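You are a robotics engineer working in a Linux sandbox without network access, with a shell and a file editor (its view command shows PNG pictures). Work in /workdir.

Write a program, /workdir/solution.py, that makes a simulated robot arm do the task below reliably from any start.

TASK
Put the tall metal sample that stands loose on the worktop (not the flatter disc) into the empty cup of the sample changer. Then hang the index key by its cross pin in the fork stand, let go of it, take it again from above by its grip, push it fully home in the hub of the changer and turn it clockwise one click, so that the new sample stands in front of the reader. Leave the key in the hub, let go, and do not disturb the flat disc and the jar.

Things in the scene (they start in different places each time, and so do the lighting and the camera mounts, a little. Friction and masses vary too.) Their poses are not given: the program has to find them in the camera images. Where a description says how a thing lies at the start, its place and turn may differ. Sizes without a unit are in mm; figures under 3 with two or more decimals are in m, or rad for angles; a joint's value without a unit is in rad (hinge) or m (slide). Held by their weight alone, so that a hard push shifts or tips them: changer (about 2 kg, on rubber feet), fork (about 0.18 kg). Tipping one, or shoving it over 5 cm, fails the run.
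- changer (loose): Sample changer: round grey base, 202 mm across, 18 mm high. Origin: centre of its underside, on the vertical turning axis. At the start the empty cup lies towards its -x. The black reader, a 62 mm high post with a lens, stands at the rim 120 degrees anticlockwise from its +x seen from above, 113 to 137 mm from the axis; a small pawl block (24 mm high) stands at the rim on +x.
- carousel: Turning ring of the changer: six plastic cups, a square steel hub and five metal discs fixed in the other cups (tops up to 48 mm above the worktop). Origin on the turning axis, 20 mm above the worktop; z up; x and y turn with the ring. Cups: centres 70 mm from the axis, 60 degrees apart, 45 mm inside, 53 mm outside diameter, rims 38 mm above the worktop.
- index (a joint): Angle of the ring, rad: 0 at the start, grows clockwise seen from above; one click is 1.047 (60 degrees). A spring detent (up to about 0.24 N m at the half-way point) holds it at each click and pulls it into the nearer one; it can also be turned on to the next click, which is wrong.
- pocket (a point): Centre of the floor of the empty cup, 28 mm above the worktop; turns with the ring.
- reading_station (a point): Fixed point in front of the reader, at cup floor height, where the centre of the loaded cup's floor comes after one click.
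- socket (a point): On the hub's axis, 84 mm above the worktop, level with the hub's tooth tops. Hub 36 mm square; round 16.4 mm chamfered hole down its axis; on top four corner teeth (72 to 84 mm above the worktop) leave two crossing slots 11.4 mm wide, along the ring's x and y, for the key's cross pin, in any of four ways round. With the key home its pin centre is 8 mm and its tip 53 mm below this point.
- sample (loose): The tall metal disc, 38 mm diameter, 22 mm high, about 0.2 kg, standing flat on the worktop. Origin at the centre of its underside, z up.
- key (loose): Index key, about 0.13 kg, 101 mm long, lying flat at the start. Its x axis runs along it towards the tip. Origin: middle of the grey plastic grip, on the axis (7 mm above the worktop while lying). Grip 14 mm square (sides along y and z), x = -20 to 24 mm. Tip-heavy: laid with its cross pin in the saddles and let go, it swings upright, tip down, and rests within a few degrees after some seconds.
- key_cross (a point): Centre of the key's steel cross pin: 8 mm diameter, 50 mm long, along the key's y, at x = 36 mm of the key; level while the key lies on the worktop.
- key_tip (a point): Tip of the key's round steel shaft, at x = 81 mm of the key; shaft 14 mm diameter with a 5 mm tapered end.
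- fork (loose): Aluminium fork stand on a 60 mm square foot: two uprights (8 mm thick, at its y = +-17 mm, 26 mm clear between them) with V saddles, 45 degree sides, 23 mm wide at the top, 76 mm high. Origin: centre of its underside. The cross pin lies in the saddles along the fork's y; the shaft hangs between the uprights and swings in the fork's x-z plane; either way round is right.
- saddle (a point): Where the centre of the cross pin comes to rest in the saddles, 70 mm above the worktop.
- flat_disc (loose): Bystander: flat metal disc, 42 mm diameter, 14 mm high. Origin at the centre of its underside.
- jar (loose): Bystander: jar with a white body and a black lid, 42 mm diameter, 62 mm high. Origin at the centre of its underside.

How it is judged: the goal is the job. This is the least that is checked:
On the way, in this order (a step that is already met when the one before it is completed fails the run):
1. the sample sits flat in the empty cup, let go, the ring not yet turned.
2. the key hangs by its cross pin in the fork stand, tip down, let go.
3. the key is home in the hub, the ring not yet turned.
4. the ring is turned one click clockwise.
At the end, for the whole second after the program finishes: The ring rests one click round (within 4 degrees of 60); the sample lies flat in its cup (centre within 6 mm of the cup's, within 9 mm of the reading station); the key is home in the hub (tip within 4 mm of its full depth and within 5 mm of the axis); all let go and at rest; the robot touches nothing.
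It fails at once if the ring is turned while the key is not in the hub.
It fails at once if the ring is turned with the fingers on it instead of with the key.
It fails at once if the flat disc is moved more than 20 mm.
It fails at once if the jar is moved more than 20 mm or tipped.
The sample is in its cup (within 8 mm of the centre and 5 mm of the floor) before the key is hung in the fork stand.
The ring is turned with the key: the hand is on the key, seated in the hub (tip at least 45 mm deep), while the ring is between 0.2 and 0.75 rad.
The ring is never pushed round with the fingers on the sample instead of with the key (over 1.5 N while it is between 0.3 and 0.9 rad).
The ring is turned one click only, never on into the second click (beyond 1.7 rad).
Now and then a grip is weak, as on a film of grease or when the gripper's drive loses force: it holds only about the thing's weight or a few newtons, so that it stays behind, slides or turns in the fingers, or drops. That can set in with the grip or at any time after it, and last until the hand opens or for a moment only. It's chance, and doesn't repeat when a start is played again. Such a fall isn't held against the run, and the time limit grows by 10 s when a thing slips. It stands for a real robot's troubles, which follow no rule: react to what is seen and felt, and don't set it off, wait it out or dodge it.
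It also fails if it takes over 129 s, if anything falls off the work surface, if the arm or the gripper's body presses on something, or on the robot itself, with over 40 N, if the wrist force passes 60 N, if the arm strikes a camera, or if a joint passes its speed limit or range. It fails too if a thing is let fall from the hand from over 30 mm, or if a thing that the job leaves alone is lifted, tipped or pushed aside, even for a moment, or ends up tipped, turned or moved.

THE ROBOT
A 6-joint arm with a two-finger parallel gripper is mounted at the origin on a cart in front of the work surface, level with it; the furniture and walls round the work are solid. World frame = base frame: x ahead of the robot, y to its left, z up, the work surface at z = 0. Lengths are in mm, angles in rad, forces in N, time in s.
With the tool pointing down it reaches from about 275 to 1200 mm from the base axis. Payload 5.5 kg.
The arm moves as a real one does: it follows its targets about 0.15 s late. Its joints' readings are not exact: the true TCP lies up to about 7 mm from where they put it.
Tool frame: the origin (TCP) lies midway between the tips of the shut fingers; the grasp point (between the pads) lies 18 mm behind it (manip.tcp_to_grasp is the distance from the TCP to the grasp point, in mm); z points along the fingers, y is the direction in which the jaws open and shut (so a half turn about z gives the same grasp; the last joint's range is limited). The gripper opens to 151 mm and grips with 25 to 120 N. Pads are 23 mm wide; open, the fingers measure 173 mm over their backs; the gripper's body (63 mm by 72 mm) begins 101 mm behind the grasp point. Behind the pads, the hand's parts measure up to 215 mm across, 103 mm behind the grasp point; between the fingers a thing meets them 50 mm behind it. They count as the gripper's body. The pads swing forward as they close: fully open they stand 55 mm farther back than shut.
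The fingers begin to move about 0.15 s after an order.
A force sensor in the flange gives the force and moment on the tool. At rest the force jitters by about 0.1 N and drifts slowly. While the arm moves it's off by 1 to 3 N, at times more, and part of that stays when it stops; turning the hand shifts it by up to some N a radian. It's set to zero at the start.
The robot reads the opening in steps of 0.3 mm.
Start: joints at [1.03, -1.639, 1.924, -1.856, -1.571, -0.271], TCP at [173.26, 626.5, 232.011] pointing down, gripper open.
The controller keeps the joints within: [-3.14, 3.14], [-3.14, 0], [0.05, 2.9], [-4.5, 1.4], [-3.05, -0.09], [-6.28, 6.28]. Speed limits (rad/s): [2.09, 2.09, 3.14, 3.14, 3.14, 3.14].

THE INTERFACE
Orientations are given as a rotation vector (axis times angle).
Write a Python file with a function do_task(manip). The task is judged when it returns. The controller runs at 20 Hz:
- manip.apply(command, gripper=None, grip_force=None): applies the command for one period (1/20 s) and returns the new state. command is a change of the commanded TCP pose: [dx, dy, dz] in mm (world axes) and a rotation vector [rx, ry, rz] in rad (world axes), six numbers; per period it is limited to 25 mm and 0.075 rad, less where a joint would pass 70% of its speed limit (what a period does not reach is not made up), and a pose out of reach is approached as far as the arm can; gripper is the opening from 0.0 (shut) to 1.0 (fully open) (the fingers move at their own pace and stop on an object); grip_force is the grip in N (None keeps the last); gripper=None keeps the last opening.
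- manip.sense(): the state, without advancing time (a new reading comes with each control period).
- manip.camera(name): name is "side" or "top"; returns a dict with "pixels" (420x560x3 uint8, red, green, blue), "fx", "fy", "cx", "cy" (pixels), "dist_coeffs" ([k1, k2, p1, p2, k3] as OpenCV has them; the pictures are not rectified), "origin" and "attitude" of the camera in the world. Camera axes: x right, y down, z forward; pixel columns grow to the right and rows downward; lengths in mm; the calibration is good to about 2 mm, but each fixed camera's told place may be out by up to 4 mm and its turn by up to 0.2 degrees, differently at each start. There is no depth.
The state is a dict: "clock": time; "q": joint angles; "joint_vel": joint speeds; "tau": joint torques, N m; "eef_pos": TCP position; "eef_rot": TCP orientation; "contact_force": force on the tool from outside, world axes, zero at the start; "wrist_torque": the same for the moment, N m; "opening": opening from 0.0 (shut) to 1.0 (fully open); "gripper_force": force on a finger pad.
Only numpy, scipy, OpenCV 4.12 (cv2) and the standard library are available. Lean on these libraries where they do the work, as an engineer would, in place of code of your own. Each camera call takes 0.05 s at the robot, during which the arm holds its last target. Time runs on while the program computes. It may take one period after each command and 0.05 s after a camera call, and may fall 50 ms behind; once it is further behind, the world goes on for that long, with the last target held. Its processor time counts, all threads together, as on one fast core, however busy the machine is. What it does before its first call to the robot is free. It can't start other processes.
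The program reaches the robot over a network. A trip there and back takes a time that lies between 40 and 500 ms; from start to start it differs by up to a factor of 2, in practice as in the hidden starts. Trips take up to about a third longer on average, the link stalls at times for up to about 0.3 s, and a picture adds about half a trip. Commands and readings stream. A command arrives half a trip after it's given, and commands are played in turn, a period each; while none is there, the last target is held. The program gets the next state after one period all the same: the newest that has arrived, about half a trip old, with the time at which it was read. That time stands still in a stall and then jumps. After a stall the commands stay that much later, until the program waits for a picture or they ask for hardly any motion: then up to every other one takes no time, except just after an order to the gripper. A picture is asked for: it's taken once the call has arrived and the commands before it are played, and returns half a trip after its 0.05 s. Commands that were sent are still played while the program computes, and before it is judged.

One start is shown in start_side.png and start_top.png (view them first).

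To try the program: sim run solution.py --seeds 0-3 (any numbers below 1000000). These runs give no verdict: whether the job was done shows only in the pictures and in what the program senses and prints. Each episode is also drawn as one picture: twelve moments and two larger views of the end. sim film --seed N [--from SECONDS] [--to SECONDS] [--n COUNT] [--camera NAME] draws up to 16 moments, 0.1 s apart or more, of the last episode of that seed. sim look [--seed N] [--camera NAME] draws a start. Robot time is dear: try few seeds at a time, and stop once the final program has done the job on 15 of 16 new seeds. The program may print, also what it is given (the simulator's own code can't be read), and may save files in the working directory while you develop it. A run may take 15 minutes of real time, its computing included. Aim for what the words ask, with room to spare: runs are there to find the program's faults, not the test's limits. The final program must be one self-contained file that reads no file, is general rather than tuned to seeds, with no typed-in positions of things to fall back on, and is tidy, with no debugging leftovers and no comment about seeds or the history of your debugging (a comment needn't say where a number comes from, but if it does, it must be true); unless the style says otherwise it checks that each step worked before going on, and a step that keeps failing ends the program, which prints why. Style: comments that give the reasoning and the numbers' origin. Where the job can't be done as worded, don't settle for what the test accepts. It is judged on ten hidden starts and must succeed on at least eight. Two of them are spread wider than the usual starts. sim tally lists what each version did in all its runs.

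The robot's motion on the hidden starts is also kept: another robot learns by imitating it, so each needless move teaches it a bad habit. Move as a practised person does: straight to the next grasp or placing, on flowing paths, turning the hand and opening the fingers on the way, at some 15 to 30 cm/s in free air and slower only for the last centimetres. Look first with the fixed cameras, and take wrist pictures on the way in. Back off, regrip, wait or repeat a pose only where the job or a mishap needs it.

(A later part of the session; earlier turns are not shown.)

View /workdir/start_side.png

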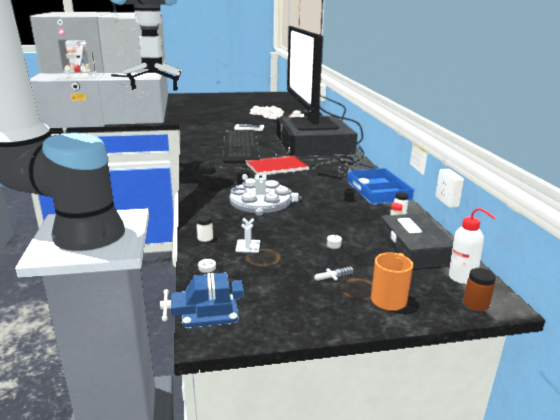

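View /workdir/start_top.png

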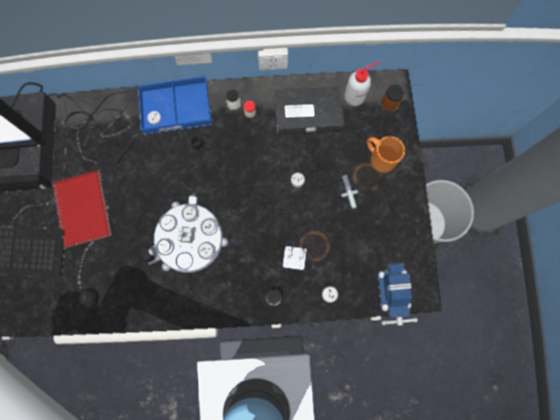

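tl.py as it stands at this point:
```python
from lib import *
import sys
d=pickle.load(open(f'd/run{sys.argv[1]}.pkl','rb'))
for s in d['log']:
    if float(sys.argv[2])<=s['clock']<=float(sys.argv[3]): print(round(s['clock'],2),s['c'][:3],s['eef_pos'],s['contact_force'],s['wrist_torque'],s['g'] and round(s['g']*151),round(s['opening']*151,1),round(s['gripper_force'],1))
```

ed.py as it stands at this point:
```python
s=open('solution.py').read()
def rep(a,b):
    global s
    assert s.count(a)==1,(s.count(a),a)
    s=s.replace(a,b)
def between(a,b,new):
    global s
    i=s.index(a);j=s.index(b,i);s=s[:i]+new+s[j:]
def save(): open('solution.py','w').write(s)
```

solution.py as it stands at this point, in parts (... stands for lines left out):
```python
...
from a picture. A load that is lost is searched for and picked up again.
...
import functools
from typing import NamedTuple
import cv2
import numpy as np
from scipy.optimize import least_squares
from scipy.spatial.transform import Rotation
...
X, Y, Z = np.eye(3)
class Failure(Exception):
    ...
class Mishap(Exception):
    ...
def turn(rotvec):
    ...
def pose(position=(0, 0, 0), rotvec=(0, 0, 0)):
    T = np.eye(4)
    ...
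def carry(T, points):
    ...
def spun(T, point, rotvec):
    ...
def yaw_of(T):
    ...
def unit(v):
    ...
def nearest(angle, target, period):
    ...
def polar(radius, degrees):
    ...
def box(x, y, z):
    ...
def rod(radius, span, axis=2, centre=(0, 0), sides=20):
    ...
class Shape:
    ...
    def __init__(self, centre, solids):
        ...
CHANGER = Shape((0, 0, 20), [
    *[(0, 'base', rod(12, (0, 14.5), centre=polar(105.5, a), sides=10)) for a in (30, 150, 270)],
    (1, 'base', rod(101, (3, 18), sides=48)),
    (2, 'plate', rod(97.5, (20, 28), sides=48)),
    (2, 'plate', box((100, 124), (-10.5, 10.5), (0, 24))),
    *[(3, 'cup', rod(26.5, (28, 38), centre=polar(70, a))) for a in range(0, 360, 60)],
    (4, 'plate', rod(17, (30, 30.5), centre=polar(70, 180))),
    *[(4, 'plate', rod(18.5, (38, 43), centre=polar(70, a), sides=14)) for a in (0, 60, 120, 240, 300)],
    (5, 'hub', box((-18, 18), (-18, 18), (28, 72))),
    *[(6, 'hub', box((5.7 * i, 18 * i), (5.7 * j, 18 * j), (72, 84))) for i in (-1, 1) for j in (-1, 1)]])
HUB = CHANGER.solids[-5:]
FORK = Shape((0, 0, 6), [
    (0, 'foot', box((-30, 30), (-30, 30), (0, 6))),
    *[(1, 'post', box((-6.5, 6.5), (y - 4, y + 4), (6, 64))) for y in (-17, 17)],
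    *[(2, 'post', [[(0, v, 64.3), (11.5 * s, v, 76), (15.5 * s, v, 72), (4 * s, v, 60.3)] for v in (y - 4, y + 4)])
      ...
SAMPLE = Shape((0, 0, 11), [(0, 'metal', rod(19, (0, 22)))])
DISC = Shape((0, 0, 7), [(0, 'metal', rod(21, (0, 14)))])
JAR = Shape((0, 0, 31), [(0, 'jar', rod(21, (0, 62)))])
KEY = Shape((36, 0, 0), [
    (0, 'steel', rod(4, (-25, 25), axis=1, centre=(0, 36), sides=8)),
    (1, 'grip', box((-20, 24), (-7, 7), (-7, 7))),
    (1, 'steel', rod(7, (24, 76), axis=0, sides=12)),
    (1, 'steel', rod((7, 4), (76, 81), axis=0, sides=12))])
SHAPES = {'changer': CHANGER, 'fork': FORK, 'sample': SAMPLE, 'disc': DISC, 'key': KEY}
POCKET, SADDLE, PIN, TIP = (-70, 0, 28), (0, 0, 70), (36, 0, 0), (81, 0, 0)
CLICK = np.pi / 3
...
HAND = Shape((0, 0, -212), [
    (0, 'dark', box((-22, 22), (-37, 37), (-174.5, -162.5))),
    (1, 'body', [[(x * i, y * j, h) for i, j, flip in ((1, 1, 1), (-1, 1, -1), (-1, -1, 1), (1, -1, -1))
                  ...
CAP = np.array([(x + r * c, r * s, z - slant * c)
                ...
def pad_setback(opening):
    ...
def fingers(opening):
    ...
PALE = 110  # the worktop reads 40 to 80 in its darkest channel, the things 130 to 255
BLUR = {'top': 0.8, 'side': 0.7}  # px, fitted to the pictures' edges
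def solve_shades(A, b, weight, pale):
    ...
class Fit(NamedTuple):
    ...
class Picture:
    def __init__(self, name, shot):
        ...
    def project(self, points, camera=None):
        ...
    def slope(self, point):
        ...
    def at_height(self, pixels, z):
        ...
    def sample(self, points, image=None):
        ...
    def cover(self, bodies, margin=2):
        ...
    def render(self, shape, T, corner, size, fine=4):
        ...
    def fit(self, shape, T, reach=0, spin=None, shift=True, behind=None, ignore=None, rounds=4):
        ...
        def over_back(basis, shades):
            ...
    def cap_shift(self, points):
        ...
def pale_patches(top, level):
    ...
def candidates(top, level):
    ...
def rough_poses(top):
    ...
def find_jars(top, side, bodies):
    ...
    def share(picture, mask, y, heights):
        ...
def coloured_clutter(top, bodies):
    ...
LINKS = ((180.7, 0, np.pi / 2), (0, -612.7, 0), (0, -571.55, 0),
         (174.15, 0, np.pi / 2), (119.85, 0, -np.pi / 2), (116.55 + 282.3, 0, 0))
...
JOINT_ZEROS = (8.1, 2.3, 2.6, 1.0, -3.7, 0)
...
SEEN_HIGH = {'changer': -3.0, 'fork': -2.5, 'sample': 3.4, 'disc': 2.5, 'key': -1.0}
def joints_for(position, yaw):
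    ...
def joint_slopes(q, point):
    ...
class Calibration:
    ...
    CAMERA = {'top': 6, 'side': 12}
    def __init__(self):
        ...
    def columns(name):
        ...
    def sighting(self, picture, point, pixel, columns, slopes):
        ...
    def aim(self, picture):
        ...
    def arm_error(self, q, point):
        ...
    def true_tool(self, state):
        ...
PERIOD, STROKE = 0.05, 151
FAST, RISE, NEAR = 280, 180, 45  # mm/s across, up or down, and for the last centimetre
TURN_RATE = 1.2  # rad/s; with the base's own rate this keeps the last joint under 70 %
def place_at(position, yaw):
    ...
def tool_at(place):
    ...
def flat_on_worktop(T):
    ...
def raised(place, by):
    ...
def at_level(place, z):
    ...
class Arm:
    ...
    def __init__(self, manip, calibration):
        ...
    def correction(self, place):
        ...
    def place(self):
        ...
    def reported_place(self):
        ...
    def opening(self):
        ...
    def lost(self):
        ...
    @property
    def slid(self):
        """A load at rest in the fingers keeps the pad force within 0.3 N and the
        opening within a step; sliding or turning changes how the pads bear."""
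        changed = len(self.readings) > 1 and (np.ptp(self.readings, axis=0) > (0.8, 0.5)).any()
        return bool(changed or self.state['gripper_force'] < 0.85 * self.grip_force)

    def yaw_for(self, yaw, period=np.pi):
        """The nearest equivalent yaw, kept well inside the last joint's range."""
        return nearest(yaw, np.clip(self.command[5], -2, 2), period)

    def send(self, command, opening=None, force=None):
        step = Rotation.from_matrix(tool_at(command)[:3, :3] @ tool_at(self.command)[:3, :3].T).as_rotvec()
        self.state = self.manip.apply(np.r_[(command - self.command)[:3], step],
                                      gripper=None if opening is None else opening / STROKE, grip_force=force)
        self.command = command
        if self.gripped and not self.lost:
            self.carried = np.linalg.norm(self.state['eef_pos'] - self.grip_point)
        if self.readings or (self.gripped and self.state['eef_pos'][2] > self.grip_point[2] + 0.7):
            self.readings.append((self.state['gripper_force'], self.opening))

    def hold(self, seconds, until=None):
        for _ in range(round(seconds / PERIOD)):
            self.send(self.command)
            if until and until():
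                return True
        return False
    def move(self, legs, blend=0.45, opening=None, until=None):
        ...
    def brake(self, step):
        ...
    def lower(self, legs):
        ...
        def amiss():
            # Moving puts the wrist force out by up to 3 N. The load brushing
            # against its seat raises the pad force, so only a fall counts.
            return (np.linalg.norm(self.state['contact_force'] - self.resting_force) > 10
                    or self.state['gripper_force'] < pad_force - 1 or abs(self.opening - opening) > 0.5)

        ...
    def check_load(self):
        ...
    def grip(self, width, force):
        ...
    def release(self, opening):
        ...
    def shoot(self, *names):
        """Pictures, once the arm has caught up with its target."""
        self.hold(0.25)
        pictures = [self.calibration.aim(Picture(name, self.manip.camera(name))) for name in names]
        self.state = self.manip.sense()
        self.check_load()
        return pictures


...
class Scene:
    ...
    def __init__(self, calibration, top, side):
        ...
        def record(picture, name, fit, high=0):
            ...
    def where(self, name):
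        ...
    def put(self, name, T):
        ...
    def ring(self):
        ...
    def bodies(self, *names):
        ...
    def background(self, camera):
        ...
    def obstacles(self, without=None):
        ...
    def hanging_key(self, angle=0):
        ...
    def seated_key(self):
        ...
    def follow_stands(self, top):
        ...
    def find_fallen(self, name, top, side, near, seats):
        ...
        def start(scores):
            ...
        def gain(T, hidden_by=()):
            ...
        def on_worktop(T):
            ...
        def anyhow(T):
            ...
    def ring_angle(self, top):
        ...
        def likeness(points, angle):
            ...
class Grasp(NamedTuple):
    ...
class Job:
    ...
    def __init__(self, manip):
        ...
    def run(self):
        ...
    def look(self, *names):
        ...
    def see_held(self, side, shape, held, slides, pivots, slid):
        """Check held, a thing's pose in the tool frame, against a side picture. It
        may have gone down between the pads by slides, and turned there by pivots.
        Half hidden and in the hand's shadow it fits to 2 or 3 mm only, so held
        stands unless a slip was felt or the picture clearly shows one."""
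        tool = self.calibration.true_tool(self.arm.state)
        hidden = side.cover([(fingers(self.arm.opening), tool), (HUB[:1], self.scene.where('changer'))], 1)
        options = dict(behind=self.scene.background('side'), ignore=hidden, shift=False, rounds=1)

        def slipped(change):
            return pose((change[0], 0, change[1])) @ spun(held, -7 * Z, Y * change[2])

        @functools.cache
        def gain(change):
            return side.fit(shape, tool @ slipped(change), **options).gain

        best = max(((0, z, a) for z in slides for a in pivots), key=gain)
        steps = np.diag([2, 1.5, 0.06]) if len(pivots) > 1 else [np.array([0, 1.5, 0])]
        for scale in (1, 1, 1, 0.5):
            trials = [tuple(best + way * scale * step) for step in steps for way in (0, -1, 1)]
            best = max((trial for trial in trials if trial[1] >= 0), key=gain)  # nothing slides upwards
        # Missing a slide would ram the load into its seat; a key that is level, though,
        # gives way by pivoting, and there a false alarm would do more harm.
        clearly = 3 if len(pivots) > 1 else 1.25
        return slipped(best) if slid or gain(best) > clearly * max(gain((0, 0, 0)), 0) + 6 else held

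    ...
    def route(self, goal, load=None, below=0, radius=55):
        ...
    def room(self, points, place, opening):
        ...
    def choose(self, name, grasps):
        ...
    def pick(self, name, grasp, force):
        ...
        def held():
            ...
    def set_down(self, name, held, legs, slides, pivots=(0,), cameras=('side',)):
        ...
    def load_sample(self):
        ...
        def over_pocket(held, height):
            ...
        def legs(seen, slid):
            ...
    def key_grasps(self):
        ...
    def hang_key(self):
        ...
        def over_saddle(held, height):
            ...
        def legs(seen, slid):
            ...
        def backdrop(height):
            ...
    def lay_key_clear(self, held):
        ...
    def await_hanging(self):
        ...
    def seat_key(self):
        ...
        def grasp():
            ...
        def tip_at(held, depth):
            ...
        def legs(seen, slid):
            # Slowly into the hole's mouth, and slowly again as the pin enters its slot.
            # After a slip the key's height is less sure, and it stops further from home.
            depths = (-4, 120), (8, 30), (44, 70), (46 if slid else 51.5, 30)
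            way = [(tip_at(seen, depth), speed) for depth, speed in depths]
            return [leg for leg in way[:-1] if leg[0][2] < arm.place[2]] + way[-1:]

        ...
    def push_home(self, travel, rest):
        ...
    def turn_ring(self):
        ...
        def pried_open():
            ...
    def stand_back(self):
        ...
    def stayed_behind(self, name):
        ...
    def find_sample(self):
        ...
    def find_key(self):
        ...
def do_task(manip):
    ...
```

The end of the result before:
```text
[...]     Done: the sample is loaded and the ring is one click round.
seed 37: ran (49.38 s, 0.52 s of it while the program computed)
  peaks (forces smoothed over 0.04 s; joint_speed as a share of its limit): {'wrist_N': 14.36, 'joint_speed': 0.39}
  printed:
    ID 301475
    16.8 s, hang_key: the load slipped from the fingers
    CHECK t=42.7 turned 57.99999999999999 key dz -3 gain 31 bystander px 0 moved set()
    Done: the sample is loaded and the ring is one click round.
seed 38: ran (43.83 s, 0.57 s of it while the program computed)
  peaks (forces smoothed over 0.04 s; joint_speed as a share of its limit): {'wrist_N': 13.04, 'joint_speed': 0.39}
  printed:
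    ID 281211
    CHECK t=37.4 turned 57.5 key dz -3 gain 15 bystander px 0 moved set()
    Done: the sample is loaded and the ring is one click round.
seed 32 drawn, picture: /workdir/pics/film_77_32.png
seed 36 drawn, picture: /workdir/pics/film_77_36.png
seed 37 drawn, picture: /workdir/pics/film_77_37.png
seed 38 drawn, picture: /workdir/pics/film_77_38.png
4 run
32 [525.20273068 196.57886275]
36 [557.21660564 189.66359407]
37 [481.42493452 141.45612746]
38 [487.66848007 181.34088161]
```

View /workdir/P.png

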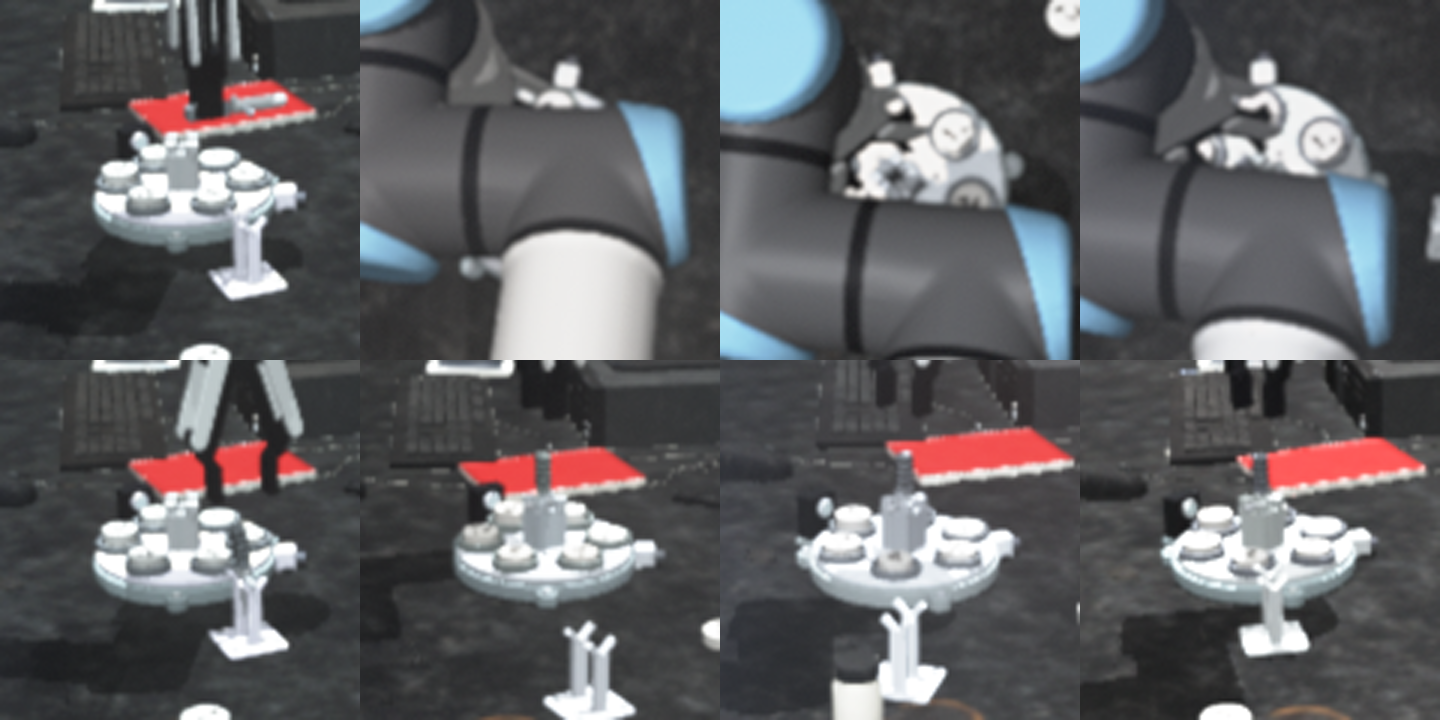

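```bash
cd /workdir && python3 tl.py 32 26.3 32; python3 - <<'P'
import pickle
d=pickle.load(open('d/run32.pkl','rb'));print([(p[0],round(p[2]['clock'],1),p[3]) for p in d['pics']])
P
sim film --seed 32 --from 26.5 --to 31 --n 16 --camera side
```

```text
26.38 [-0.    0.    0.79] [557.51 -15.01  94.89] [-0.52  4.13  2.36] [ 0.03  0.15 -0.02] 0.0 13.0 25.8
26.42 [-0.01  0.    1.97] [557.51 -15.01  94.89] [-0.63  4.07  2.35] [ 0.03  0.14 -0.03] 0.0 13.0 25.8
26.47 [-0.02  0.01  3.6 ] [557.52 -15.01  94.89] [-0.55  4.24  2.42] [ 0.02  0.14 -0.03] 0.0 13.0 25.8
26.52 [-0.02  0.01  5.4 ] [557.51 -15.01  94.89] [-0.65  4.07  2.5 ] [ 0.03  0.15 -0.03] 0.0 13.0 25.8
26.57 [-0.03  0.01  7.03] [557.51 -15.01  94.89] [-0.39  3.98  2.3 ] [ 0.03  0.14 -0.03] 0.0 13.0 25.8
26.62 [-0.03  0.02  8.21] [557.5  -15.01  94.9 ] [-0.12  4.11  2.28] [ 0.01  0.1  -0.03] 0.0 13.0 25.8
26.67 [-0.04  0.02  8.83] [557.47 -15.    94.99] [0.11 4.16 0.44] [-0.04 -0.09 -0.02] 0.0 13.0 25.5
26.72 [-0.04  0.02  9.  ] [557.32 -14.95  95.34] [-0.11  3.82 -1.2 ] [-0.06  0.   -0.03] 0.0 13.0 25.4
26.76 [-0.04  0.02  9.  ] [557.2  -14.91  96.13] [ 0.1   4.   -2.11] [-0.06  0.02 -0.02] 0.0 13.0 25.4
26.82 [-0.04  0.02  9.  ] [557.06 -14.87  98.94] [ 0.21  3.88 -3.49] [-0.03  0.   -0.03] 0.0 13.0 25.4
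26.88 [-0.04  0.04  8.98] [557.   -14.85 102.64] [-0.17  4.06 -3.26] [-0.05  0.   -0.03] 0.0 13.0 25.4
26.93 [-0.09  0.37  8.77] [557.   -14.84 107.8 ] [-0.18  3.74 -3.41] [-0.05  0.01 -0.02] 0.0 13.0 25.4
26.96 [-0.23  1.41  8.09] [557.01 -14.85 111.98] [-0.38  4.19 -2.97] [-0.04 -0.01 -0.05] 0.0 13.0 25.4
27.02 [-0.5   3.29  6.87] [557.1  -14.87 120.46] [-0.76  4.89 -2.19] [-0.04 -0.01 -0.05] 0.0 13.0 25.4
27.07 [-0.86  5.82  5.23] [557.18 -14.9  128.54] [ 0.21  3.53 -0.69] [-0.04 -0.01 -0.03] 0.0 13.0 25.4
27.12 [-1.24  8.56  3.44] [557.26 -14.92 138.49] [ 0.38  3.91 -0.81] [-0.05 -0.01 -0.04] 0.0 13.0 25.4
27.18 [-1.59 11.    1.86] [557.29 -14.92 147.27] [-1.09  4.47 -0.75] [-0.05  0.   -0.02] 0.0 13.0 25.4
27.22 [-1.83 12.73  0.73] [557.29 -14.88 154.63] [-0.4   4.4  -1.42] [-0.05  0.01 -0.03] 0.0 13.0 25.4
27.25 [-1.96 13.62  0.16] [557.28 -14.75 160.51] [-0.07  3.87 -2.  ] [-0.1  -0.01 -0.03] 0.0 13.0 25.4
27.32 [-1.99 13.86  0.  ] [557.14 -13.58 173.25] [ 1.03  3.76 -0.92] [-0.21 -0.02 -0.03] 0.0 13.0 25.3
27.36 [-1.99 13.86  0.  ] [556.98 -12.31 178.46] [ 0.41  2.78 -0.38] [-0.27 -0.04 -0.02] 0.0 13.0 25.3
27.39 [-1.99 13.86  0.  ] [556.73 -10.34 183.23] [-0.06  2.09  0.04] [-0.35 -0.05 -0.02] 0.0 13.0 25.3
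27.48 [-1.99 13.86  0.  ] [555.53  -1.49 192.59] [-0.3   2.54 -0.31] [-0.36 -0.05 -0.02] 0.0 13.0 25.3
27.52 [-1.99 13.86  0.  ] [554.6    5.21 195.77] [-0.31  2.95  0.16] [-0.34 -0.04 -0.02] 0.0 13.0 25.3
27.54 [-1.99 13.86  0.  ] [553.94   9.92 197.22] [ 0.79  3.   -0.92] [-0.33 -0.04 -0.02] 0.0 13.0 25.3
27.54 [-1.98 13.78 -0.05] [553.94   9.92 197.22] [ 0.79  3.   -0.92] [-0.33 -0.04 -0.02] 0.0 13.0 25.3
27.54 [-1.91 13.3  -0.36] [553.94   9.92 197.22] [ 0.79  3.   -0.92] [-0.33 -0.04 -0.02] 0.0 13.0 25.3
27.54 [-1.73 12.07 -1.16] [553.94   9.92 197.22] [ 0.79  3.   -0.92] [-0.33 -0.04 -0.02] 0.0 13.0 25.3
27.77 [-1.43 10.05 -2.4 ] [545.97  65.55 201.53] [ 1.08  3.91 -2.61] [-0.01 -0.01 -0.03] 0.0 13.0 25.3
27.82 [-1.05  7.46 -3.73] [543.87  79.41 201.68] [-1.8   6.78 -1.99] [ 0.56  0.1  -0.03] 0.0 13.0 25.1
27.88 [-0.66  4.77 -4.62] [542.54  87.2  201.75] [-1.81  4.8  -0.33] [ 0.44  0.08 -0.04] 0.0 13.0 24.6
27.93 [-0.33  2.48 -4.74] [541.67  92.42 201.77] [ 0.27  2.55 -1.16] [-0.23 -0.01 -0.03] 0.0 13.0 24.6
27.96 [-0.11  0.93 -4.05] [541.09  96.49 201.78] [ 1.26  0.59 -0.04] [-0.42 -0.05 -0.04] 0.0 13.0 24.6
28.02 [-0.01  0.18 -2.8 ] [539.53 108.08 201.78] [ 1.67  0.49 -0.17] [-0.34 -0.04 -0.03] 0.0 13.0 24.6
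28.07 [ 0.01  0.   -1.48] [538.03 119.11 201.77] [ 3.11  2.76 -1.19] [-0.24 -0.02 -0.03] 0.0 13.0 24.6
28.1 [ 0.    0.   -0.53] [537.22 125.08 201.73] [ 1.98  3.77 -2.89] [-0.19 -0.01 -0.05] 0.0 13.0 24.6
28.16 [ 0.   0.  -0.1] [535.25 139.39 201.39] [ 1.5   3.25 -1.66] [ 0.01  0.01 -0.04] 0.0 13.0 24.7
28.22 [0. 0. 0.] [533.33 153.18 200.35] [ 0.6   4.28 -1.2 ] [ 0.17  0.03 -0.03] 0.0 13.0 24.6
28.24 [0. 0. 0.] [532.56 158.62 199.53] [-0.49  5.23 -1.11] [ 0.2   0.02 -0.03] 0.0 13.0 24.6
28.32 [0. 0. 0.] [530.55 172.36 195.75] [ 0.43  4.92 -0.53] [ 0.28  0.05 -0.04] 0.0 13.0 24.6
28.36 [0. 0. 0.] [529.67 177.99 192.81] [-1.25  4.35 -0.56] [ 0.26  0.06 -0.04] 0.0 13.0 24.6
28.42 [0. 0. 0.] [528.71 183.5  188.21] [ 0.2   5.95 -0.73] [ 0.22  0.05 -0.04] 0.0 12.7 24.7
29.18 [-0.    0.   -0.32] [527.56 190.13 175.76] [ 0.81  3.86 -0.92] [-0.04  0.01 -0.03] 0.0 12.7 24.7
29.23 [-0.01  0.01 -1.37] [527.56 190.13 175.75] [ 1.07  3.73 -0.94] [-0.05  0.01 -0.04] 0.0 12.7 24.7
29.27 [-0.02  0.03 -3.  ] [527.56 190.13 175.75] [ 1.13  3.7  -1.11] [-0.05  0.01 -0.03] 0.0 12.7 24.7
29.33 [-0.02  0.04 -4.39] [527.56 190.13 175.75] [ 0.98  3.78 -1.12] [-0.05  0.01 -0.04] 0.0 12.7 24.7
29.38 [-0.02  0.04 -4.65] [527.57 190.13 175.76] [ 1.19  3.75 -1.21] [-0.05  0.01 -0.04] 0.0 12.7 24.7
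29.43 [-0.01  0.03 -3.76] [527.56 190.12 175.75] [ 0.86  3.73 -0.66] [-0.05  0.02 -0.04] 0.0 12.7 24.7
29.48 [-0.    0.01 -2.53] [527.58 190.13 175.68] [ 1.01  3.65 -0.95] [-0.04  0.02 -0.04] 0.0 12.7 24.7
29.53 [ 0.01  0.   -1.75] [527.61 190.14 175.34] [ 0.94  3.73 -0.22] [-0.05  0.02 -0.04] 0.0 12.7 24.7
29.57 [ 0.01  0.   -1.5 ] [527.69 190.15 174.61] [1.   3.9  0.43] [-0.06  0.02 -0.04] 0.0 12.7 24.7
29.63 [ 0.01  0.   -1.5 ] [527.77 190.17 172.4 ] [0.74 3.22 0.46] [-0.05  0.01 -0.04] 0.0 12.7 24.7
29.68 [ 0.01  0.   -1.5 ] [527.77 190.2  169.42] [ 0.39  3.42 -0.6 ] [-0.05 -0.   -0.05] 0.0 12.7 24.7
29.73 [ 0.01  0.   -1.61] [527.71 190.22 166.45] [ 0.58  3.96 -1.11] [-0.04 -0.01 -0.05] 0.0 12.7 24.7
29.78 [ 0.01  0.   -1.95] [527.55 190.25 162.29] [ 0.93  3.63 -0.95] [-0.06  0.02 -0.05] 0.0 12.7 24.7
29.82 [ 0.01  0.   -2.49] [527.46 190.27 159.68] [ 0.21  3.45 -1.87] [-0.04  0.02 -0.04] 0.0 12.7 24.7
29.88 [ 0.01  0.   -3.03] [527.46 190.27 156.74] [ 1.94  3.56 -0.93] [-0.22 -0.44 -0.04] 0.0 12.7 24.7
29.93 [ 0.02  0.   -3.39] [527.63 190.25 154.79] [ 1.07  3.4  -0.19] [-0.12 -0.2  -0.05] 0.0 12.7 24.7
29.97 [ 0.02  0.   -3.5 ] [527.56 190.28 153.52] [ 1.4   3.65 -0.88] [-0.11 -0.   -0.04] 0.0 12.7 24.7
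30.02 [ 0.02  0.   -3.5 ] [527.47 190.29 151.72] [ 1.11  4.24 -0.91] [-0.03  0.01 -0.05] 0.0 12.7 24.7
30.08 [ 0.02  0.   -3.5 ] [527.51 190.3  149.46] [ 0.42  4.26 -0.57] [-0.05  0.   -0.05] 0.0 12.7 24.7
30.13 [ 0.02  0.   -3.5 ] [527.55 190.3  147.59] [ 1.32  3.47 -0.1 ] [-0.04  0.01 -0.04] 0.0 12.7 24.7
30.17 [ 0.02  0.   -3.5 ] [527.59 190.3  146.17] [ 1.73  4.03 -0.13] [-0.04  0.01 -0.04] 0.0 12.7 24.7
30.22 [ 0.02  0.   -3.43] [527.63 190.31 143.72] [0.79 3.   0.2 ] [-0.04  0.   -0.04] 0.0 12.7 24.7
30.27 [ 0.02  0.   -3.15] [527.65 190.31 140.89] [0.35 3.42 0.43] [-0.05  0.   -0.04] 0.0 12.7 24.7
30.32 [ 0.01  0.   -2.67] [527.66 190.31 137.25] [0.7  4.06 0.22] [-0.05 -0.01 -0.05] 0.0 12.7 24.7
30.38 [ 0.01  0.   -2.13] [527.61 190.3  134.17] [ 0.89  3.77 -0.84] [-0.06  0.02 -0.05] 0.0 12.7 24.7
30.43 [ 0.01  0.   -1.72] [527.64 190.3  130.59] [ 0.18  3.91 -1.05] [-0.1  -0.02 -0.06] 0.0 12.7 24.7
30.48 [ 0.01  0.   -1.48] [527.67 190.29 127.93] [ 1.2   3.64 -1.06] [-0.12 -0.02 -0.04] 0.0 12.7 24.7
30.51 [ 0.01  0.   -1.24] [527.7  190.3  125.73] [ 0.8   3.42 -1.58] [-0.12 -0.02 -0.04] 0.0 12.7 24.7
30.57 [ 0.    0.   -0.88] [527.7  190.29 121.8 ] [ 1.43  2.48 -1.64] [-0.13 -0.12 -0.04] 0.0 12.7 24.7
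30.62 [ 0.    0.   -0.47] [527.73 190.27 117.96] [ 2.12  4.21 -0.64] [-0.24 -0.18 -0.04] 0.0 12.7 24.7
30.67 [ 0.    0.   -0.17] [527.73 190.26 115.4 ] [ 1.54  4.33 -0.7 ] [-0.3  -0.25 -0.05] 0.0 12.7 24.7
30.71 [ 0.    0.   -0.03] [527.75 190.25 113.07] [ 1.59  3.41 -0.63] [-0.37 -0.3  -0.05] 0.0 12.7 24.7
30.78 [ 0.    0.   -0.06] [527.76 190.23 109.51] [ 2.23  3.08 -0.2 ] [-0.46 -0.38 -0.04] 0.0 12.7 24.7
30.82 [ 0.    0.   -0.12] [528.12 190.13 108.24] [-4.13  1.1  23.49] [-1.08  1.83 -0.01] 0.0 12.7 28.2
30.88 [0.   0.   6.15] [529.2  190.19 107.56] [-9.13  0.71 39.58] [-1.17  4.02 -0.02] 0.0 12.7 30.3
[('top', 0.3, 0), ('side', 0.7, 0), ('top', 10.3, 179), ('side', 10.8, 179), ('side', 19.5, 345), ('side', 24.3, 431), ('side', 24.7, 431), ('side', 29.1, 505)]
picture: /workdir/pics/part_4_32.png
```

```bash
cd /workdir && cat > st.py <<'P'
import pickle,numpy as np,sys
for s in sys.argv[1:]:
    d=pickle.load(open(f'd/run{s}.pkl','rb'));L=d['log'];pi=[p[3] for p in d['pics']]
    f=np.array([l['gripper_force'] for l in L]);z=np.array([l['eef_pos'][2] for l in L]);o=np.array([l['opening']*151 for l in L]);fz=np.array([l['contact_force'][2] for l in L])
    out=[]
    for i in [k for k in range(1,len(L)) if f[k]>15 and f[k-1]<=15]:
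        e=next((k for k in range(i,len(L)) if f[k]<15 or L[k]['f']==60),len(L))
        p=[q for q in pi if i<q<e]
        if not p: continue
        a=next(k for k in range(i,e) if z[k]>z[i]+.7);p=p[0]
        out.append('w%2.0f F%.0f ptp %.2f fall %.2f low %.2f zend %.1f|'%(o[p],f[p],np.ptp(f[a:p]),f[a:p].max()-f[p-1],f[p-1]-f[p:max(e-14,p+1)].min(),z[e-1]))
    print(s,*out)
P
python3 st.py 0 1 2 3 8 11 12 20 21 22 23 24 25 26 27 28 29 30 31 32 33 34 35 36 37 38; cat hv.py | head -40
```

```text
0 w36 F26 ptp 0.02 fall 0.01 low -0.00 zend 42.1| w11 F40 ptp 0.03 fall 0.03 low -0.00 zend 69.4| w13 F25 ptp 0.08 fall 0.01 low 0.03 zend 101.6|
1 w36 F26 ptp 0.02 fall 0.00 low -0.00 zend 41.1| w11 F40 ptp 0.02 fall 0.02 low -0.01 zend 69.1| w13 F25 ptp 0.04 fall 0.00 low 0.02 zend 100.9|
2 w36 F26 ptp 0.01 fall 0.00 low -0.00 zend 42.2| w10 F45 ptp 0.00 fall 0.00 low -0.00 zend 74.5| w13 F25 ptp 0.01 fall 0.01 low 0.00 zend 102.0|
3 w36 F26 ptp 0.03 fall 0.00 low 0.00 zend 42.5| w10 F41 ptp 0.02 fall 0.02 low -0.01 zend 70.4| w13 F25 ptp 0.07 fall 0.00 low 0.00 zend 102.2|
8 w36 F27 ptp 0.02 fall 0.00 low -0.00 zend 48.2| w11 F40 ptp 0.02 fall 0.01 low -0.01 zend 69.0| w13 F26 ptp 0.10 fall 0.01 low 0.01 zend 100.7|
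11 w36 F25 ptp 0.01 fall 0.00 low 0.00 zend 42.0| w11 F40 ptp 0.02 fall 0.00 low -0.01 zend 68.8| w13 F25 ptp 0.04 fall 0.00 low 0.02 zend 100.4|
12 w36 F26 ptp 0.02 fall 0.00 low -0.00 zend 42.1| w11 F41 ptp 0.01 fall 0.00 low 0.01 zend 69.4| w13 F26 ptp 0.02 fall 0.00 low -0.00 zend 101.3|
20 w36 F26 ptp 0.02 fall 0.00 low -0.00 zend 41.8| w11 F40 ptp 0.03 fall 0.02 low -0.00 zend 69.2| w13 F31 ptp 0.03 fall 0.00 low 0.00 zend 113.6|
21 w36 F26 ptp 0.02 fall 0.00 low 0.01 zend 42.0| w11 F40 ptp 0.02 fall 0.01 low 0.00 zend 68.9| w13 F26 ptp 0.02 fall 0.00 low 0.00 zend 100.7|
22 w36 F26 ptp 0.03 fall 0.00 low 0.00 zend 42.3| w11 F40 ptp 0.02 fall 0.00 low -0.01 zend 68.8| w13 F25 ptp 0.02 fall 0.01 low 0.00 zend 101.0|
23 w36 F26 ptp 0.02 fall 0.00 low -0.00 zend 42.1| w11 F40 ptp 0.02 fall 0.00 low 0.01 zend 68.6| w13 F26 ptp 0.03 fall 0.00 low 0.03 zend 100.8|
24 w36 F26 ptp 0.02 fall 0.00 low -0.00 zend 42.0| w10 F41 ptp 0.07 fall 0.06 low -0.01 zend 70.2| w13 F25 ptp 0.02 fall 0.01 low 0.00 zend 101.7|
25 w36 F26 ptp 0.02 fall 0.01 low -0.00 zend 42.1| w11 F40 ptp 0.03 fall 0.02 low -0.00 zend 69.4| w13 F25 ptp 0.01 fall 0.00 low 0.00 zend 101.4|
26 w36 F25 ptp 0.02 fall 0.00 low 0.00 zend 42.5| w10 F41 ptp 0.03 fall 0.02 low -0.01 zend 70.0| w13 F25 ptp 0.01 fall 0.01 low -0.00 zend 102.3|
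27 w36 F26 ptp 0.03 fall 0.00 low 0.00 zend 42.1| w11 F40 ptp 0.03 fall 0.02 low -0.01 zend 69.7| w13 F25 ptp 0.01 fall 0.00 low 0.00 zend 102.2|
28 w36 F26 ptp 0.01 fall 0.00 low -0.00 zend 42.0| w11 F40 ptp 0.02 fall 0.01 low -0.01 zend 69.5| w12 F30 ptp 0.05 fall 0.03 low -5.32 zend 114.4|
29 w36 F26 ptp 0.02 fall 0.00 low -0.00 zend 42.2| w11 F40 ptp 0.02 fall 0.00 low -0.00 zend 69.3| w13 F25 ptp 0.01 fall 0.00 low 0.00 zend 101.6|
30 w36 F25 ptp 0.01 fall 0.00 low -0.00 zend 42.1| w11 F40 ptp 0.01 fall 0.01 low -0.00 zend 69.1| w13 F30 ptp 0.00 fall 0.00 low 0.00 zend 111.1|
31 w36 F26 ptp 0.02 fall 0.00 low -0.00 zend 42.3| w11 F40 ptp 0.04 fall 0.01 low 0.02 zend 69.0| w13 F25 ptp 0.01 fall 0.01 low -0.00 zend 100.9|
32 w36 F25 ptp 0.02 fall 0.00 low -0.00 zend 41.9| w11 F40 ptp 0.02 fall 0.00 low -0.02 zend 69.5| w13 F25 ptp 0.76 fall 0.72 low -0.00 zend 107.6|
33 w36 F26 ptp 0.02 fall 0.00 low 0.00 zend 42.3| w10 F44 ptp 3.97 fall 0.00 low -0.12 zend 78.5| w13 F26 ptp 0.07 fall 0.00 low 0.01 zend 100.7|
34 w36 F25 ptp 0.02 fall 0.00 low -0.00 zend 42.1| w11 F40 ptp 0.02 fall 0.02 low -0.01 zend 69.5| w13 F25 ptp 0.03 fall 0.00 low 0.00 zend 101.7|
35 w36 F26 ptp 0.02 fall 0.00 low 0.00 zend 41.9| w 9 F41 ptp 0.01 fall 0.00 low -0.00 zend 70.0| w13 F25 ptp 0.01 fall 0.00 low -0.00 zend 101.9|
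from lib import *
import sys
I=[]
for sd in sys.argv[2:]:
    d=pickle.load(open(f'd/run{sd}.pkl','rb'));P=[p for p in d['pics'] if p[0]=='side'];n,p,s,_=P[int(sys.argv[1])]
    u=proj(p,s['eef_pos'])[0].astype(int)-[25,22]
    I.append(np.vstack([cv2.resize(q['pixels'][u[1]:u[1]+50,u[0]:u[0]+50,::-1],(450,450),interpolation=2) for q in (p,P[0][1])]))
cv2.imwrite('S.png',np.hstack(I))
Traceback (most recent call last):
  File "/workdir/st.py", line 10, in <module>
    a=next(k for k in range(i,e) if z[k]>z[i]+.7);p=p[0]
StopIteration
```

```bash
cd /workdir && python3 - <<'P'
import pickle,numpy as np
for s in (20,28,30,33):
    d=pickle.load(open(f'd/run{s}.pkl','rb'));L=d['log']
    f=np.array([l['gripper_force'] for l in L])
    I=[k for k in range(1,len(L)) if f[k]>15 and f[k-1]<=15]
    print(s,I,[p[3] for p in d['pics']])
    i=I[2 if s!=33 else 1]
    print([(round(float(l['eef_pos'][2]),1),round(float(l['gripper_force']),1),round(l['opening']*151,1)) for l in L[i:i+50]])
P
cat rp.py | head -50
```

```text
20 [98, 259, 422, 441, 540] [0, 0, 152, 152, 310, 389, 389, 477]
[(94.6, 25.7, 13.0), (94.6, 25.7, 13.0), (94.6, 25.7, 13.0), (94.6, 25.7, 13.0), (94.6, 25.7, 13.0), (94.6, 25.7, 13.0), (94.6, 25.7, 13.0), (94.6, 25.7, 13.0), (94.6, 25.7, 13.0), (94.6, 25.7, 13.0), (94.8, 25.2, 13.0), (95.3, 25.2, 13.0), (96.9, 25.2, 13.0), (99.7, 25.2, 13.0), (103.9, 25.2, 13.0), (107.5, 25.2, 13.0), (113.9, 25.4, 13.0), (122.7, 19.8, 13.3), (130.6, 10.6, 13.6), (140.1, 30.5, 12.7), (148.6, 30.5, 12.7), (156.6, 30.5, 12.7), (161.9, 30.5, 12.7), (169.7, 30.5, 12.7), (176.1, 30.5, 12.7), (184.2, 30.5, 12.7), (191.6, 30.5, 12.7), (195.5, 30.5, 12.7), (196.9, 30.5, 12.7), (199.6, 30.5, 12.7), (200.2, 30.5, 12.7), (200.8, 30.5, 12.7), (201.0, 30.5, 12.7), (201.2, 30.5, 12.7), (201.4, 30.5, 12.7), (201.4, 30.5, 12.7), (201.5, 30.5, 12.7), (201.5, 30.5, 12.7), (201.5, 30.5, 12.7), (201.5, 30.5, 12.7), (201.5, 30.5, 12.7), (201.5, 30.5, 12.7), (201.5, 30.5, 12.7), (201.5, 30.5, 12.7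), (201.5, 30.5, 12.7), (201.5, 30.5, 12.7), (201.6, 30.5, 12.7), (201.5, 30.5, 12.7), (201.2, 30.5, 12.7), (200.4, 30.5, 12.7)]
28 [98, 266, 432, 535] [0, 0, 160, 160, 317, 401, 401, 476, 704, 704]
[(95.1, 25.5, 13.0), (95.1, 25.5, 13.0), (95.1, 25.5, 13.0), (95.1, 25.5, 13.0), (95.1, 25.5, 13.0), (95.1, 25.5, 13.0), (95.1, 25.5, 13.0), (95.1, 25.5, 13.0), (95.1, 25.4, 13.0), (95.3, 25.2, 13.0), (96.1, 25.0, 13.0), (96.8, 25.0, 13.0), (99.6, 25.0, 13.0), (105.2, 25.0, 13.0), (108.0, 25.0, 13.0), (112.2, 25.0, 13.0), (120.6, 25.0, 13.0), (130.1, 25.0, 13.0), (140.1, 25.0, 13.0), (145.9, 25.0, 13.0), (160.7, 25.0, 13.0), (169.3, 25.0, 13.0), (177.3, 25.0, 13.0), (184.5, 25.0, 13.0), (189.4, 25.0, 13.0), (194.8, 25.0, 13.0), (197.8, 25.0, 13.0), (199.3, 25.0, 13.0), (200.9, 25.0, 13.0), (201.5, 25.1, 13.0), (201.8, 25.1, 13.0), (202.0, 25.1, 13.0), (202.2, 25.1, 13.0), (202.3, 25.1, 13.0), (202.3, 25.1, 13.0), (202.2, 25.1, 13.0), (201.9, 25.1, 13.0), (200.5, 25.1, 13.0), (198.9, 25.1, 13.0), (195.4, 25.1, 13.0), (193.0, 25.1, 13.0), (189.6, 25.1, 13.0), (184.0, 25.1, 13.0), (181.0, 25.1, 13.0), (176.1, 30.4, 12.3), (176.1, 30.4, 12.3), (176.1, 30.4, 12.3), (176.1, 30.4, 12.3), (176.1, 30.4, 12.3), (176.1, 30.4, 12.3)]
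30 [100, 264, 434, 448, 543, 725] [0, 0, 158, 158, 314, 401, 401, 479, 646, 646, 897, 897]
[(94.7, 18.2, 13.3), (94.8, 25.8, 13.0), (94.8, 25.8, 13.0), (94.8, 25.8, 13.0), (94.8, 25.8, 13.0), (94.8, 25.8, 13.0), (94.8, 5.1, 13.9), (94.7, 3.6, 13.9), (94.7, 3.5, 13.9), (94.7, 3.4, 13.9), (94.8, 3.4, 13.9), (94.9, 3.4, 13.9), (95.4, 3.3, 13.9), (96.7, 3.2, 13.9), (100.0, 30.4, 12.7), (101.2, 30.4, 12.7), (105.9, 30.4, 12.7), (114.2, 30.4, 12.7), (123.0, 30.4, 12.7), (132.7, 30.4, 12.7), (141.3, 30.4, 12.7), (150.1, 30.4, 12.7), (157.5, 30.4, 12.7), (166.2, 30.4, 12.7), (174.5, 30.4, 12.7), (182.0, 30.4, 12.7), (188.3, 30.4, 12.7), (193.9, 30.4, 12.7), (196.7, 30.4, 12.7), (198.7, 30.4, 12.7), (199.8, 30.4, 12.7), (200.3, 30.4, 12.7), (201.1, 30.4, 12.7), (201.7, 30.4, 12.7), (201.9, 30.4, 12.7), (201.9, 30.4, 12.7), (202.0, 30.4, 12.7), (202.1, 30.4, 12.7), (202.1, 30.4, 12.7), (201.9, 30.4, 12.7), (201.2, 30.4, 12.7), (200.1, 30.4, 12.7), (197.8, 30.4, 12.7), (194.6, 30.4, 12.7), (190.0, 30.4, 12.7), (175.9, 30.4, 12.7), (175.9, 30.4, 12.7), (175.9, 30.4, 12.7), (175.9, 30.4, 12.7), (175.9, 30.4, 12.7)]
33 [92, 264, 439] [0, 0, 146, 146, 329, 407, 407, 485, 735, 735]
[(4.9, 40.7, 10.8), (4.9, 40.9, 10.8), (4.9, 40.9, 10.8), (4.9, 40.9, 10.8), (4.9, 40.9, 10.8), (4.9, 40.9, 10.8), (4.9, 40.9, 10.8), (4.9, 40.9, 10.8), (4.9, 40.9, 10.8), (5.0, 40.7, 10.8), (5.0, 40.1, 10.8), (5.2, 40.2, 10.8), (5.8, 40.2, 10.8), (7.4, 40.2, 10.8), (10.4, 40.2, 10.8), (15.7, 40.2, 10.8), (21.3, 40.2, 10.8), (25.1, 40.2, 10.8), (32.8, 40.2, 10.8), (40.3, 40.2, 10.8), (48.6, 40.2, 10.8), (54.2, 40.2, 10.8), (64.5, 40.2, 10.8), (73.3, 40.2, 10.8), (76.3, 40.2, 10.8), (85.2, 40.2, 10.8), (101.7, 40.2, 10.8), (110.7, 40.2, 10.8), (121.2, 40.2, 10.8), (131.5, 40.2, 10.8), (139.9, 40.2, 10.8), (145.1, 40.2, 10.8), (150.9, 40.2, 10.8), (156.7, 40.2, 10.8), (162.2, 40.2, 10.8), (164.7, 40.2, 10.8), (166.3, 40.2, 10.8), (167.2, 40.2, 10.8), (167.7, 40.2, 10.8), (168.0, 40.2, 10.8), (168.1, 40.2, 10.8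), (168.1, 40.2, 10.8), (168.2, 40.2, 10.8), (168.2, 40.2, 10.8), (168.2, 40.2, 10.8), (168.2, 40.2, 10.8), (168.1, 40.2, 10.8), (168.1, 40.2, 10.8), (168.1, 40.2, 10.8), (168.1, 40.2, 10.8)]
from lib import *
import solution,sys,io,contextlib
from solution import *
class M:
    def __init__(s,sd): d=pickle.load(open(f'd/run{sd}.pkl','rb'));s.L=d['log'];s.P=d['pics'];s.i=0;s.k=0;s.st=s.P[0][2]
    def sense(s): return s.st
    def apply(s,c,gripper=None,grip_force=None):
        lim=s.P[s.k][3] if s.k<len(s.P) else len(s.L)
        if s.i<lim: s.st=s.L[s.i];s.i+=1
        return s.st
    def camera(s,n):
        m,p,s.st,s.i=s.P[s.k];s.k+=1;assert m==n;return p
if __name__=='__main__':
  for sd in (0,1,2,3,8,10,11,12):
    for sh in (0,.7,1):
        solution.SH=sh;b=io.StringIO()
        with contextlib.redirect_stdout(b):
            try: do_task(M(sd))
            except Exception as e: pass
        o=[]
        for l in b.getvalue().split('\n'):
            w=l.split()
            if l[:4]=='HELD':o.append('%s %.0f>%.0f %s'%(w[1][0],float(w[2]),float(w[3]),''.join(x+' ' for x in w[4:-1])))
            if l[:4]=='HANG':o.append('H %.0f %.2f'%(float(w[1]),float(w[2])))
        print(sd,sh,' | '.join(o[:4]))
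  for sd in (10,11):
    P=M(sd).P;cal=Calibration();sc=Scene(cal,Picture('top',P[0][1]),Picture('side',P[1][1]));solution.SH=.7
    top,side=cal.aim(Picture('top',P[-2][1])),cal.aim(Picture('side',P[-1][1]));sc.ring_turned(top);sc.put('sample',sc.where('changer')@pose(POCKET));sc.moved.add('key')
    try:sc.find_fallen('key',top,side,sc.where('changer')[:3,3],[(sc.seated_key(),(HUB,sc.where('changer')))])
    except Failure as f:print(f)
```

```bash
cd /workdir && python3 - <<'P'
import ed
ed.between('        """A load at rest in the fingers keeps',"    def yaw_for",'''        """A load at rest in the fingers keeps the pad force within 0.1 N and the opening
        within a step. Sliding changes how the pads bear, by as little as 0.1 N per mm."""
        changed = len(self.readings) > 1 and (np.ptp(self.readings, axis=0) > (0.25, 0.5)).any()
        return bool(changed or abs(self.state['gripper_force'] / self.grip_force - 1) > 0.15)

''')
ed.between("        self.state = self.manip.apply(","    def hold(",'''        self.command = command
        self.read(self.manip.apply(np.r_[shift, twist], gripper=None if opening is None else opening / STROKE,
                                   grip_force=force))

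    def read(self, state):
        self.state = state
        if self.gripped and not self.lost:
            self.carried = np.linalg.norm(state['eef_pos'] - self.grip_point)
        if self.readings or (self.gripped and state['eef_pos'][2] > self.grip_point[2] + 1):  # once it is off its rest
            self.readings.append((state['gripper_force'], self.opening))

''')
ed.rep("""        step = Rotation.from_matrix(tool_at(command)""","""        shift = (command - self.command)[:3]
        twist = Rotation.from_matrix(tool_at(command)""")
ed.rep("        self.state = self.manip.sense()\n        self.check_load()","        self.read(self.manip.sense())\n        self.check_load()")
ed.rep("self.state['gripper_force'] < pad_force - 1 or","self.state['gripper_force'] < pad_force - 0.3 or")
ed.rep("46 if slid else 51.5","46 if slid else 51")
ed.save()
P
cat > rp3.py <<'P'
import pickle,sys,io,contextlib,numpy as np
src=open('solution.py').read().replace("        clearly = 3 if","        print('   HELD',len(pivots),shape is KEY,slid,np.round(best,2),round(gain(best)),round(gain((0,0,0))),[round(gain((0,z,0))) for z in slides] if len(slides)>5 else '')\n        clearly = 3 if")
exec(src)
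class M:
    def __init__(s,sd): d=pickle.load(open(f'd/run{sd}.pkl','rb'));s.L=d['log'];s.P=d['pics'];s.i=0;s.k=0;s.st=s.P[0][2]
    def sense(s): return s.st
    def apply(s,c,gripper=None,grip_force=None):
        lim=s.P[s.k][3] if s.k<len(s.P) else len(s.L)
        if s.i<lim: s.st=s.L[s.i];s.i+=1
        return s.st
    def camera(s,n):
        m,p,s.st,s.i=s.P[s.k];s.k+=1;assert m==n;return p
for sd in sys.argv[1:]:
    print(sd)
    try: do_task(M(sd))
    except Exception as e: print('  ',repr(e))
P
python3 rp3.py 32 20 21 22 23 24 25 27 28 29 30 31 33 34 35 36 37 38 | grep -v -e Done -e Assert -e Index
python3 - <<'P'
import pickle,numpy as np
for s in [21,22,23,24,25,27,29,31,33,34,35,37,38]:
    d=pickle.load(open(f'd/run{s}.pkl','rb'));L=d['log'];o=[]
    for p in sorted({p[3] for p in d['pics']}):
        if p and p<len(L) and L[p]['gripper_force']>15:
            e=next(k for k in range(p,len(L)) if abs(L[k]['c'][2])<.2 and k>p+8)
            f=np.array([l['gripper_force'] for l in L[p:e]]);o.append((round(float(f.min()-f[0]),2),round(float(f.max()-f[0]),2)))
    print(s,o)
P
```

```text
32
   HELD 1 False False [0.  1.5 0. ] 13 12 
   HELD 12 True False [2.   0.75 0.  ] 173 168 
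   HELD 1 True True [0.  7.5 0. ] 76 66 [66, 72, 75, 75, 72, 68, 66, 66, 68, 64, 59, 58]
30.9 s, turn_ring: the key was not felt to bottom
20
   HELD 1 False False [0.   2.25 0.  ] 44 36 
   HELD 12 True False [0.   0.   0.03] 172 165 
   HELD 1 True True [0.  4.5 0. ] 182 167 [167, 178, 179, 164, 147, 130, 117, 107, 102, 99, 98, 98]
21
   HELD 1 False False [0.   0.75 0.  ] 37 37 
   HELD 12 True False [0.   0.75 0.  ] 177 176 
   HELD 1 True False [0. 0. 0.] 77 77 [77, 71, 62, 51, 44, 40, 42, 45, 47, 47, 46, 45]
33.9 s, turn_ring: the key turned in the fingers
22
   HELD 1 False False [0. 0. 0.] 12 12 
   HELD 12 True False [-2.  0.  0.] 134 132 
   HELD 1 True False [0.   0.75 0.  ] 122 122 [122, 118, 106, 94, 86, 82, 79, 76, 77, 78, 79, 79]
34.8 s, turn_ring: the key turned in the fingers
23
   HELD 1 False False [0.   0.75 0.  ] 10 9 
   HELD 12 True False [-1.  0.  0.] 272 270 
   HELD 1 True False [0.   0.75 0.  ] 137 136 [136, 135, 132, 129, 127, 123, 120, 117, 116, 115, 113, 112]
24
   HELD 1 False False [0. 3. 0.] 21 17 
   HELD 12 True False [0.  1.5 0. ] 231 222 
   HELD 1 True False [0.  1.5 0. ] 83 82 [82, 82, 77, 72, 66, 61, 58, 57, 57, 57, 58, 58]
25
   HELD 1 False False [0.   0.75 0.  ] 36 35 
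   HELD 12 True False [0.   0.75 0.  ] 236 231 
   HELD 1 True False [0.  1.5 0. ] 144 143 [143, 143, 139, 135, 133, 128, 121, 117, 117, 116, 116, 117]
32.7 s, turn_ring: the key turned in the fingers
27
   HELD 1 False False [0.  1.5 0. ] 26 23 
   HELD 12 True False [1.  1.5 0. ] 289 273 
   HELD 1 True False [0.   2.25 0.  ] 150 143 [143, 149, 142, 130, 118, 109, 106, 104, 103, 101, 99, 98]
28
   HELD 1 False False [0.   0.75 0.  ] 58 58 
   HELD 12 True False [-1.   1.5  0. ] 198 187 
   HELD 1 True True [0. 6. 0.] 211 155 [155, 189, 211, 171, 128, 109, 104, 102, 101, 101, 103, 105]
33.8 s, turn_ring: the key turned in the fingers
29
   HELD 1 False False [0.   0.75 0.  ] 28 27 
   HELD 12 True False [-2.   1.5  0. ] 134 124 
   HELD 1 True False [0.   0.75 0.  ] 144 144 [144, 139, 126, 112, 98, 86, 78, 76, 78, 82, 85, 89]
33.1 s, turn_ring: the key turned in the fingers
30
   HELD 1 False False [0. 0. 0.] 14 14 
   HELD 12 True False [0.   0.75 0.  ] 268 262 
   HELD 1 True True [0. 3. 0.] 166 159 [159, 166, 162, 154, 148, 142, 140, 139, 137, 137, 135, 135]
33.9 s, turn_ring: the key turned in the fingers
31
   HELD 1 False False [0. 0. 0.] 27 27 
   HELD 12 True False [-2.    0.75  0.  ] 119 114 
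   HELD 1 True False [0.   2.25 0.  ] 130 127 [127, 129, 122, 112, 102, 90, 80, 75, 73, 74, 77, 80]
33
   HELD 1 False False [0.   0.75 0.  ] 17 17 
   HELD 12 True True [ 1.    3.   -0.15] 251 60 
   HELD 1 True False [0. 0. 0.] 106 106 [106, 102, 95, 87, 80, 75, 70, 70, 70, 69, 69, 69]
34
   HELD 1 False False [0.   0.75 0.  ] 16 16 
17.6 s, hang_key: the load slipped from the fingers
   HELD 12 True False [-2.    2.25  0.  ] 71 60 
   HELD 1 True False [0.   0.75 0.  ] 90 90 [90, 88, 82, 74, 70, 67, 67, 70, 72, 73, 73, 72]
35
   HELD 1 False False [0. 0. 0.] 39 39 
   HELD 12 True False [0.   2.25 0.  ] 150 137 
   HELD 1 True False [0.   0.75 0.  ] 138 136 [136, 126, 102, 85, 76, 68, 54, 48, 49, 52, 55, 57]
36
7.4 s, load_sample: the load slipped from the fingers
   HELD 1 False False [0.  1.5 0. ] 40 37 
   HELD 12 True False [2. 0. 0.] 96 96 
   HELD 1 True True [0.   6.75 0.  ] 105 91 [91, 101, 105, 102, 96, 90, 85, 84, 82, 79, 75, 74]
37
   HELD 1 False False [0.  1.5 0. ] 13 12 
16.8 s, hang_key: the load slipped from the fingers
   HELD 12 True False [0.  1.5 0. ] 248 228 
   HELD 1 True False [0.   0.75 0.  ] 120 119 [119, 113, 94, 79, 69, 64, 60, 58, 58, 60, 61, 62]
38
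   HELD 1 False False [0.  1.5 0. ] 28 27 
   HELD 12 True False [1.  1.5 0. ] 252 236 
   HELD 1 True False [0.  1.5 0. ] 100 100 [100, 99, 93, 87, 82, 79, 74, 70, 68, 68, 68, 68]
21 [(-0.0, 0.0), (-0.01, 0.0), (-0.0, 0.01)]
22 [(-0.0, 0.0), (-0.0, 0.0), (-0.0, 0.0)]
23 [(-0.0, 0.0), (-0.01, 0.0), (-0.0, 0.0)]
24 [(-0.0, 0.0), (-0.0, 0.02), (-0.0, 0.0)]
25 [(-0.0, 0.0), (-0.01, 0.0), (-0.0, 0.0)]
27 [(-0.0, 0.0), (-0.01, 0.0), (-0.0, 0.0)]
29 [(-0.0, 0.0), (0.0, 0.01), (-0.0, 0.01)]
31 [(0.0, 0.0), (-0.02, 0.0), (0.0, 0.07)]
33 [(-0.0, 0.0), (-0.0, 0.0), (-0.0, 0.0)]
34 [(-0.0, 0.0), (-0.0, 0.0), (-0.0, 0.0)]
35 [(-0.0, 0.0), (-0.0, 0.01), (-0.0, 0.0)]
37 [(-0.0, 0.0), (-0.0, 0.02), (-0.0, 0.0)]
38 [(-0.0, 0.0), (-0.01, 0.0), (-0.0, 0.01)]
```

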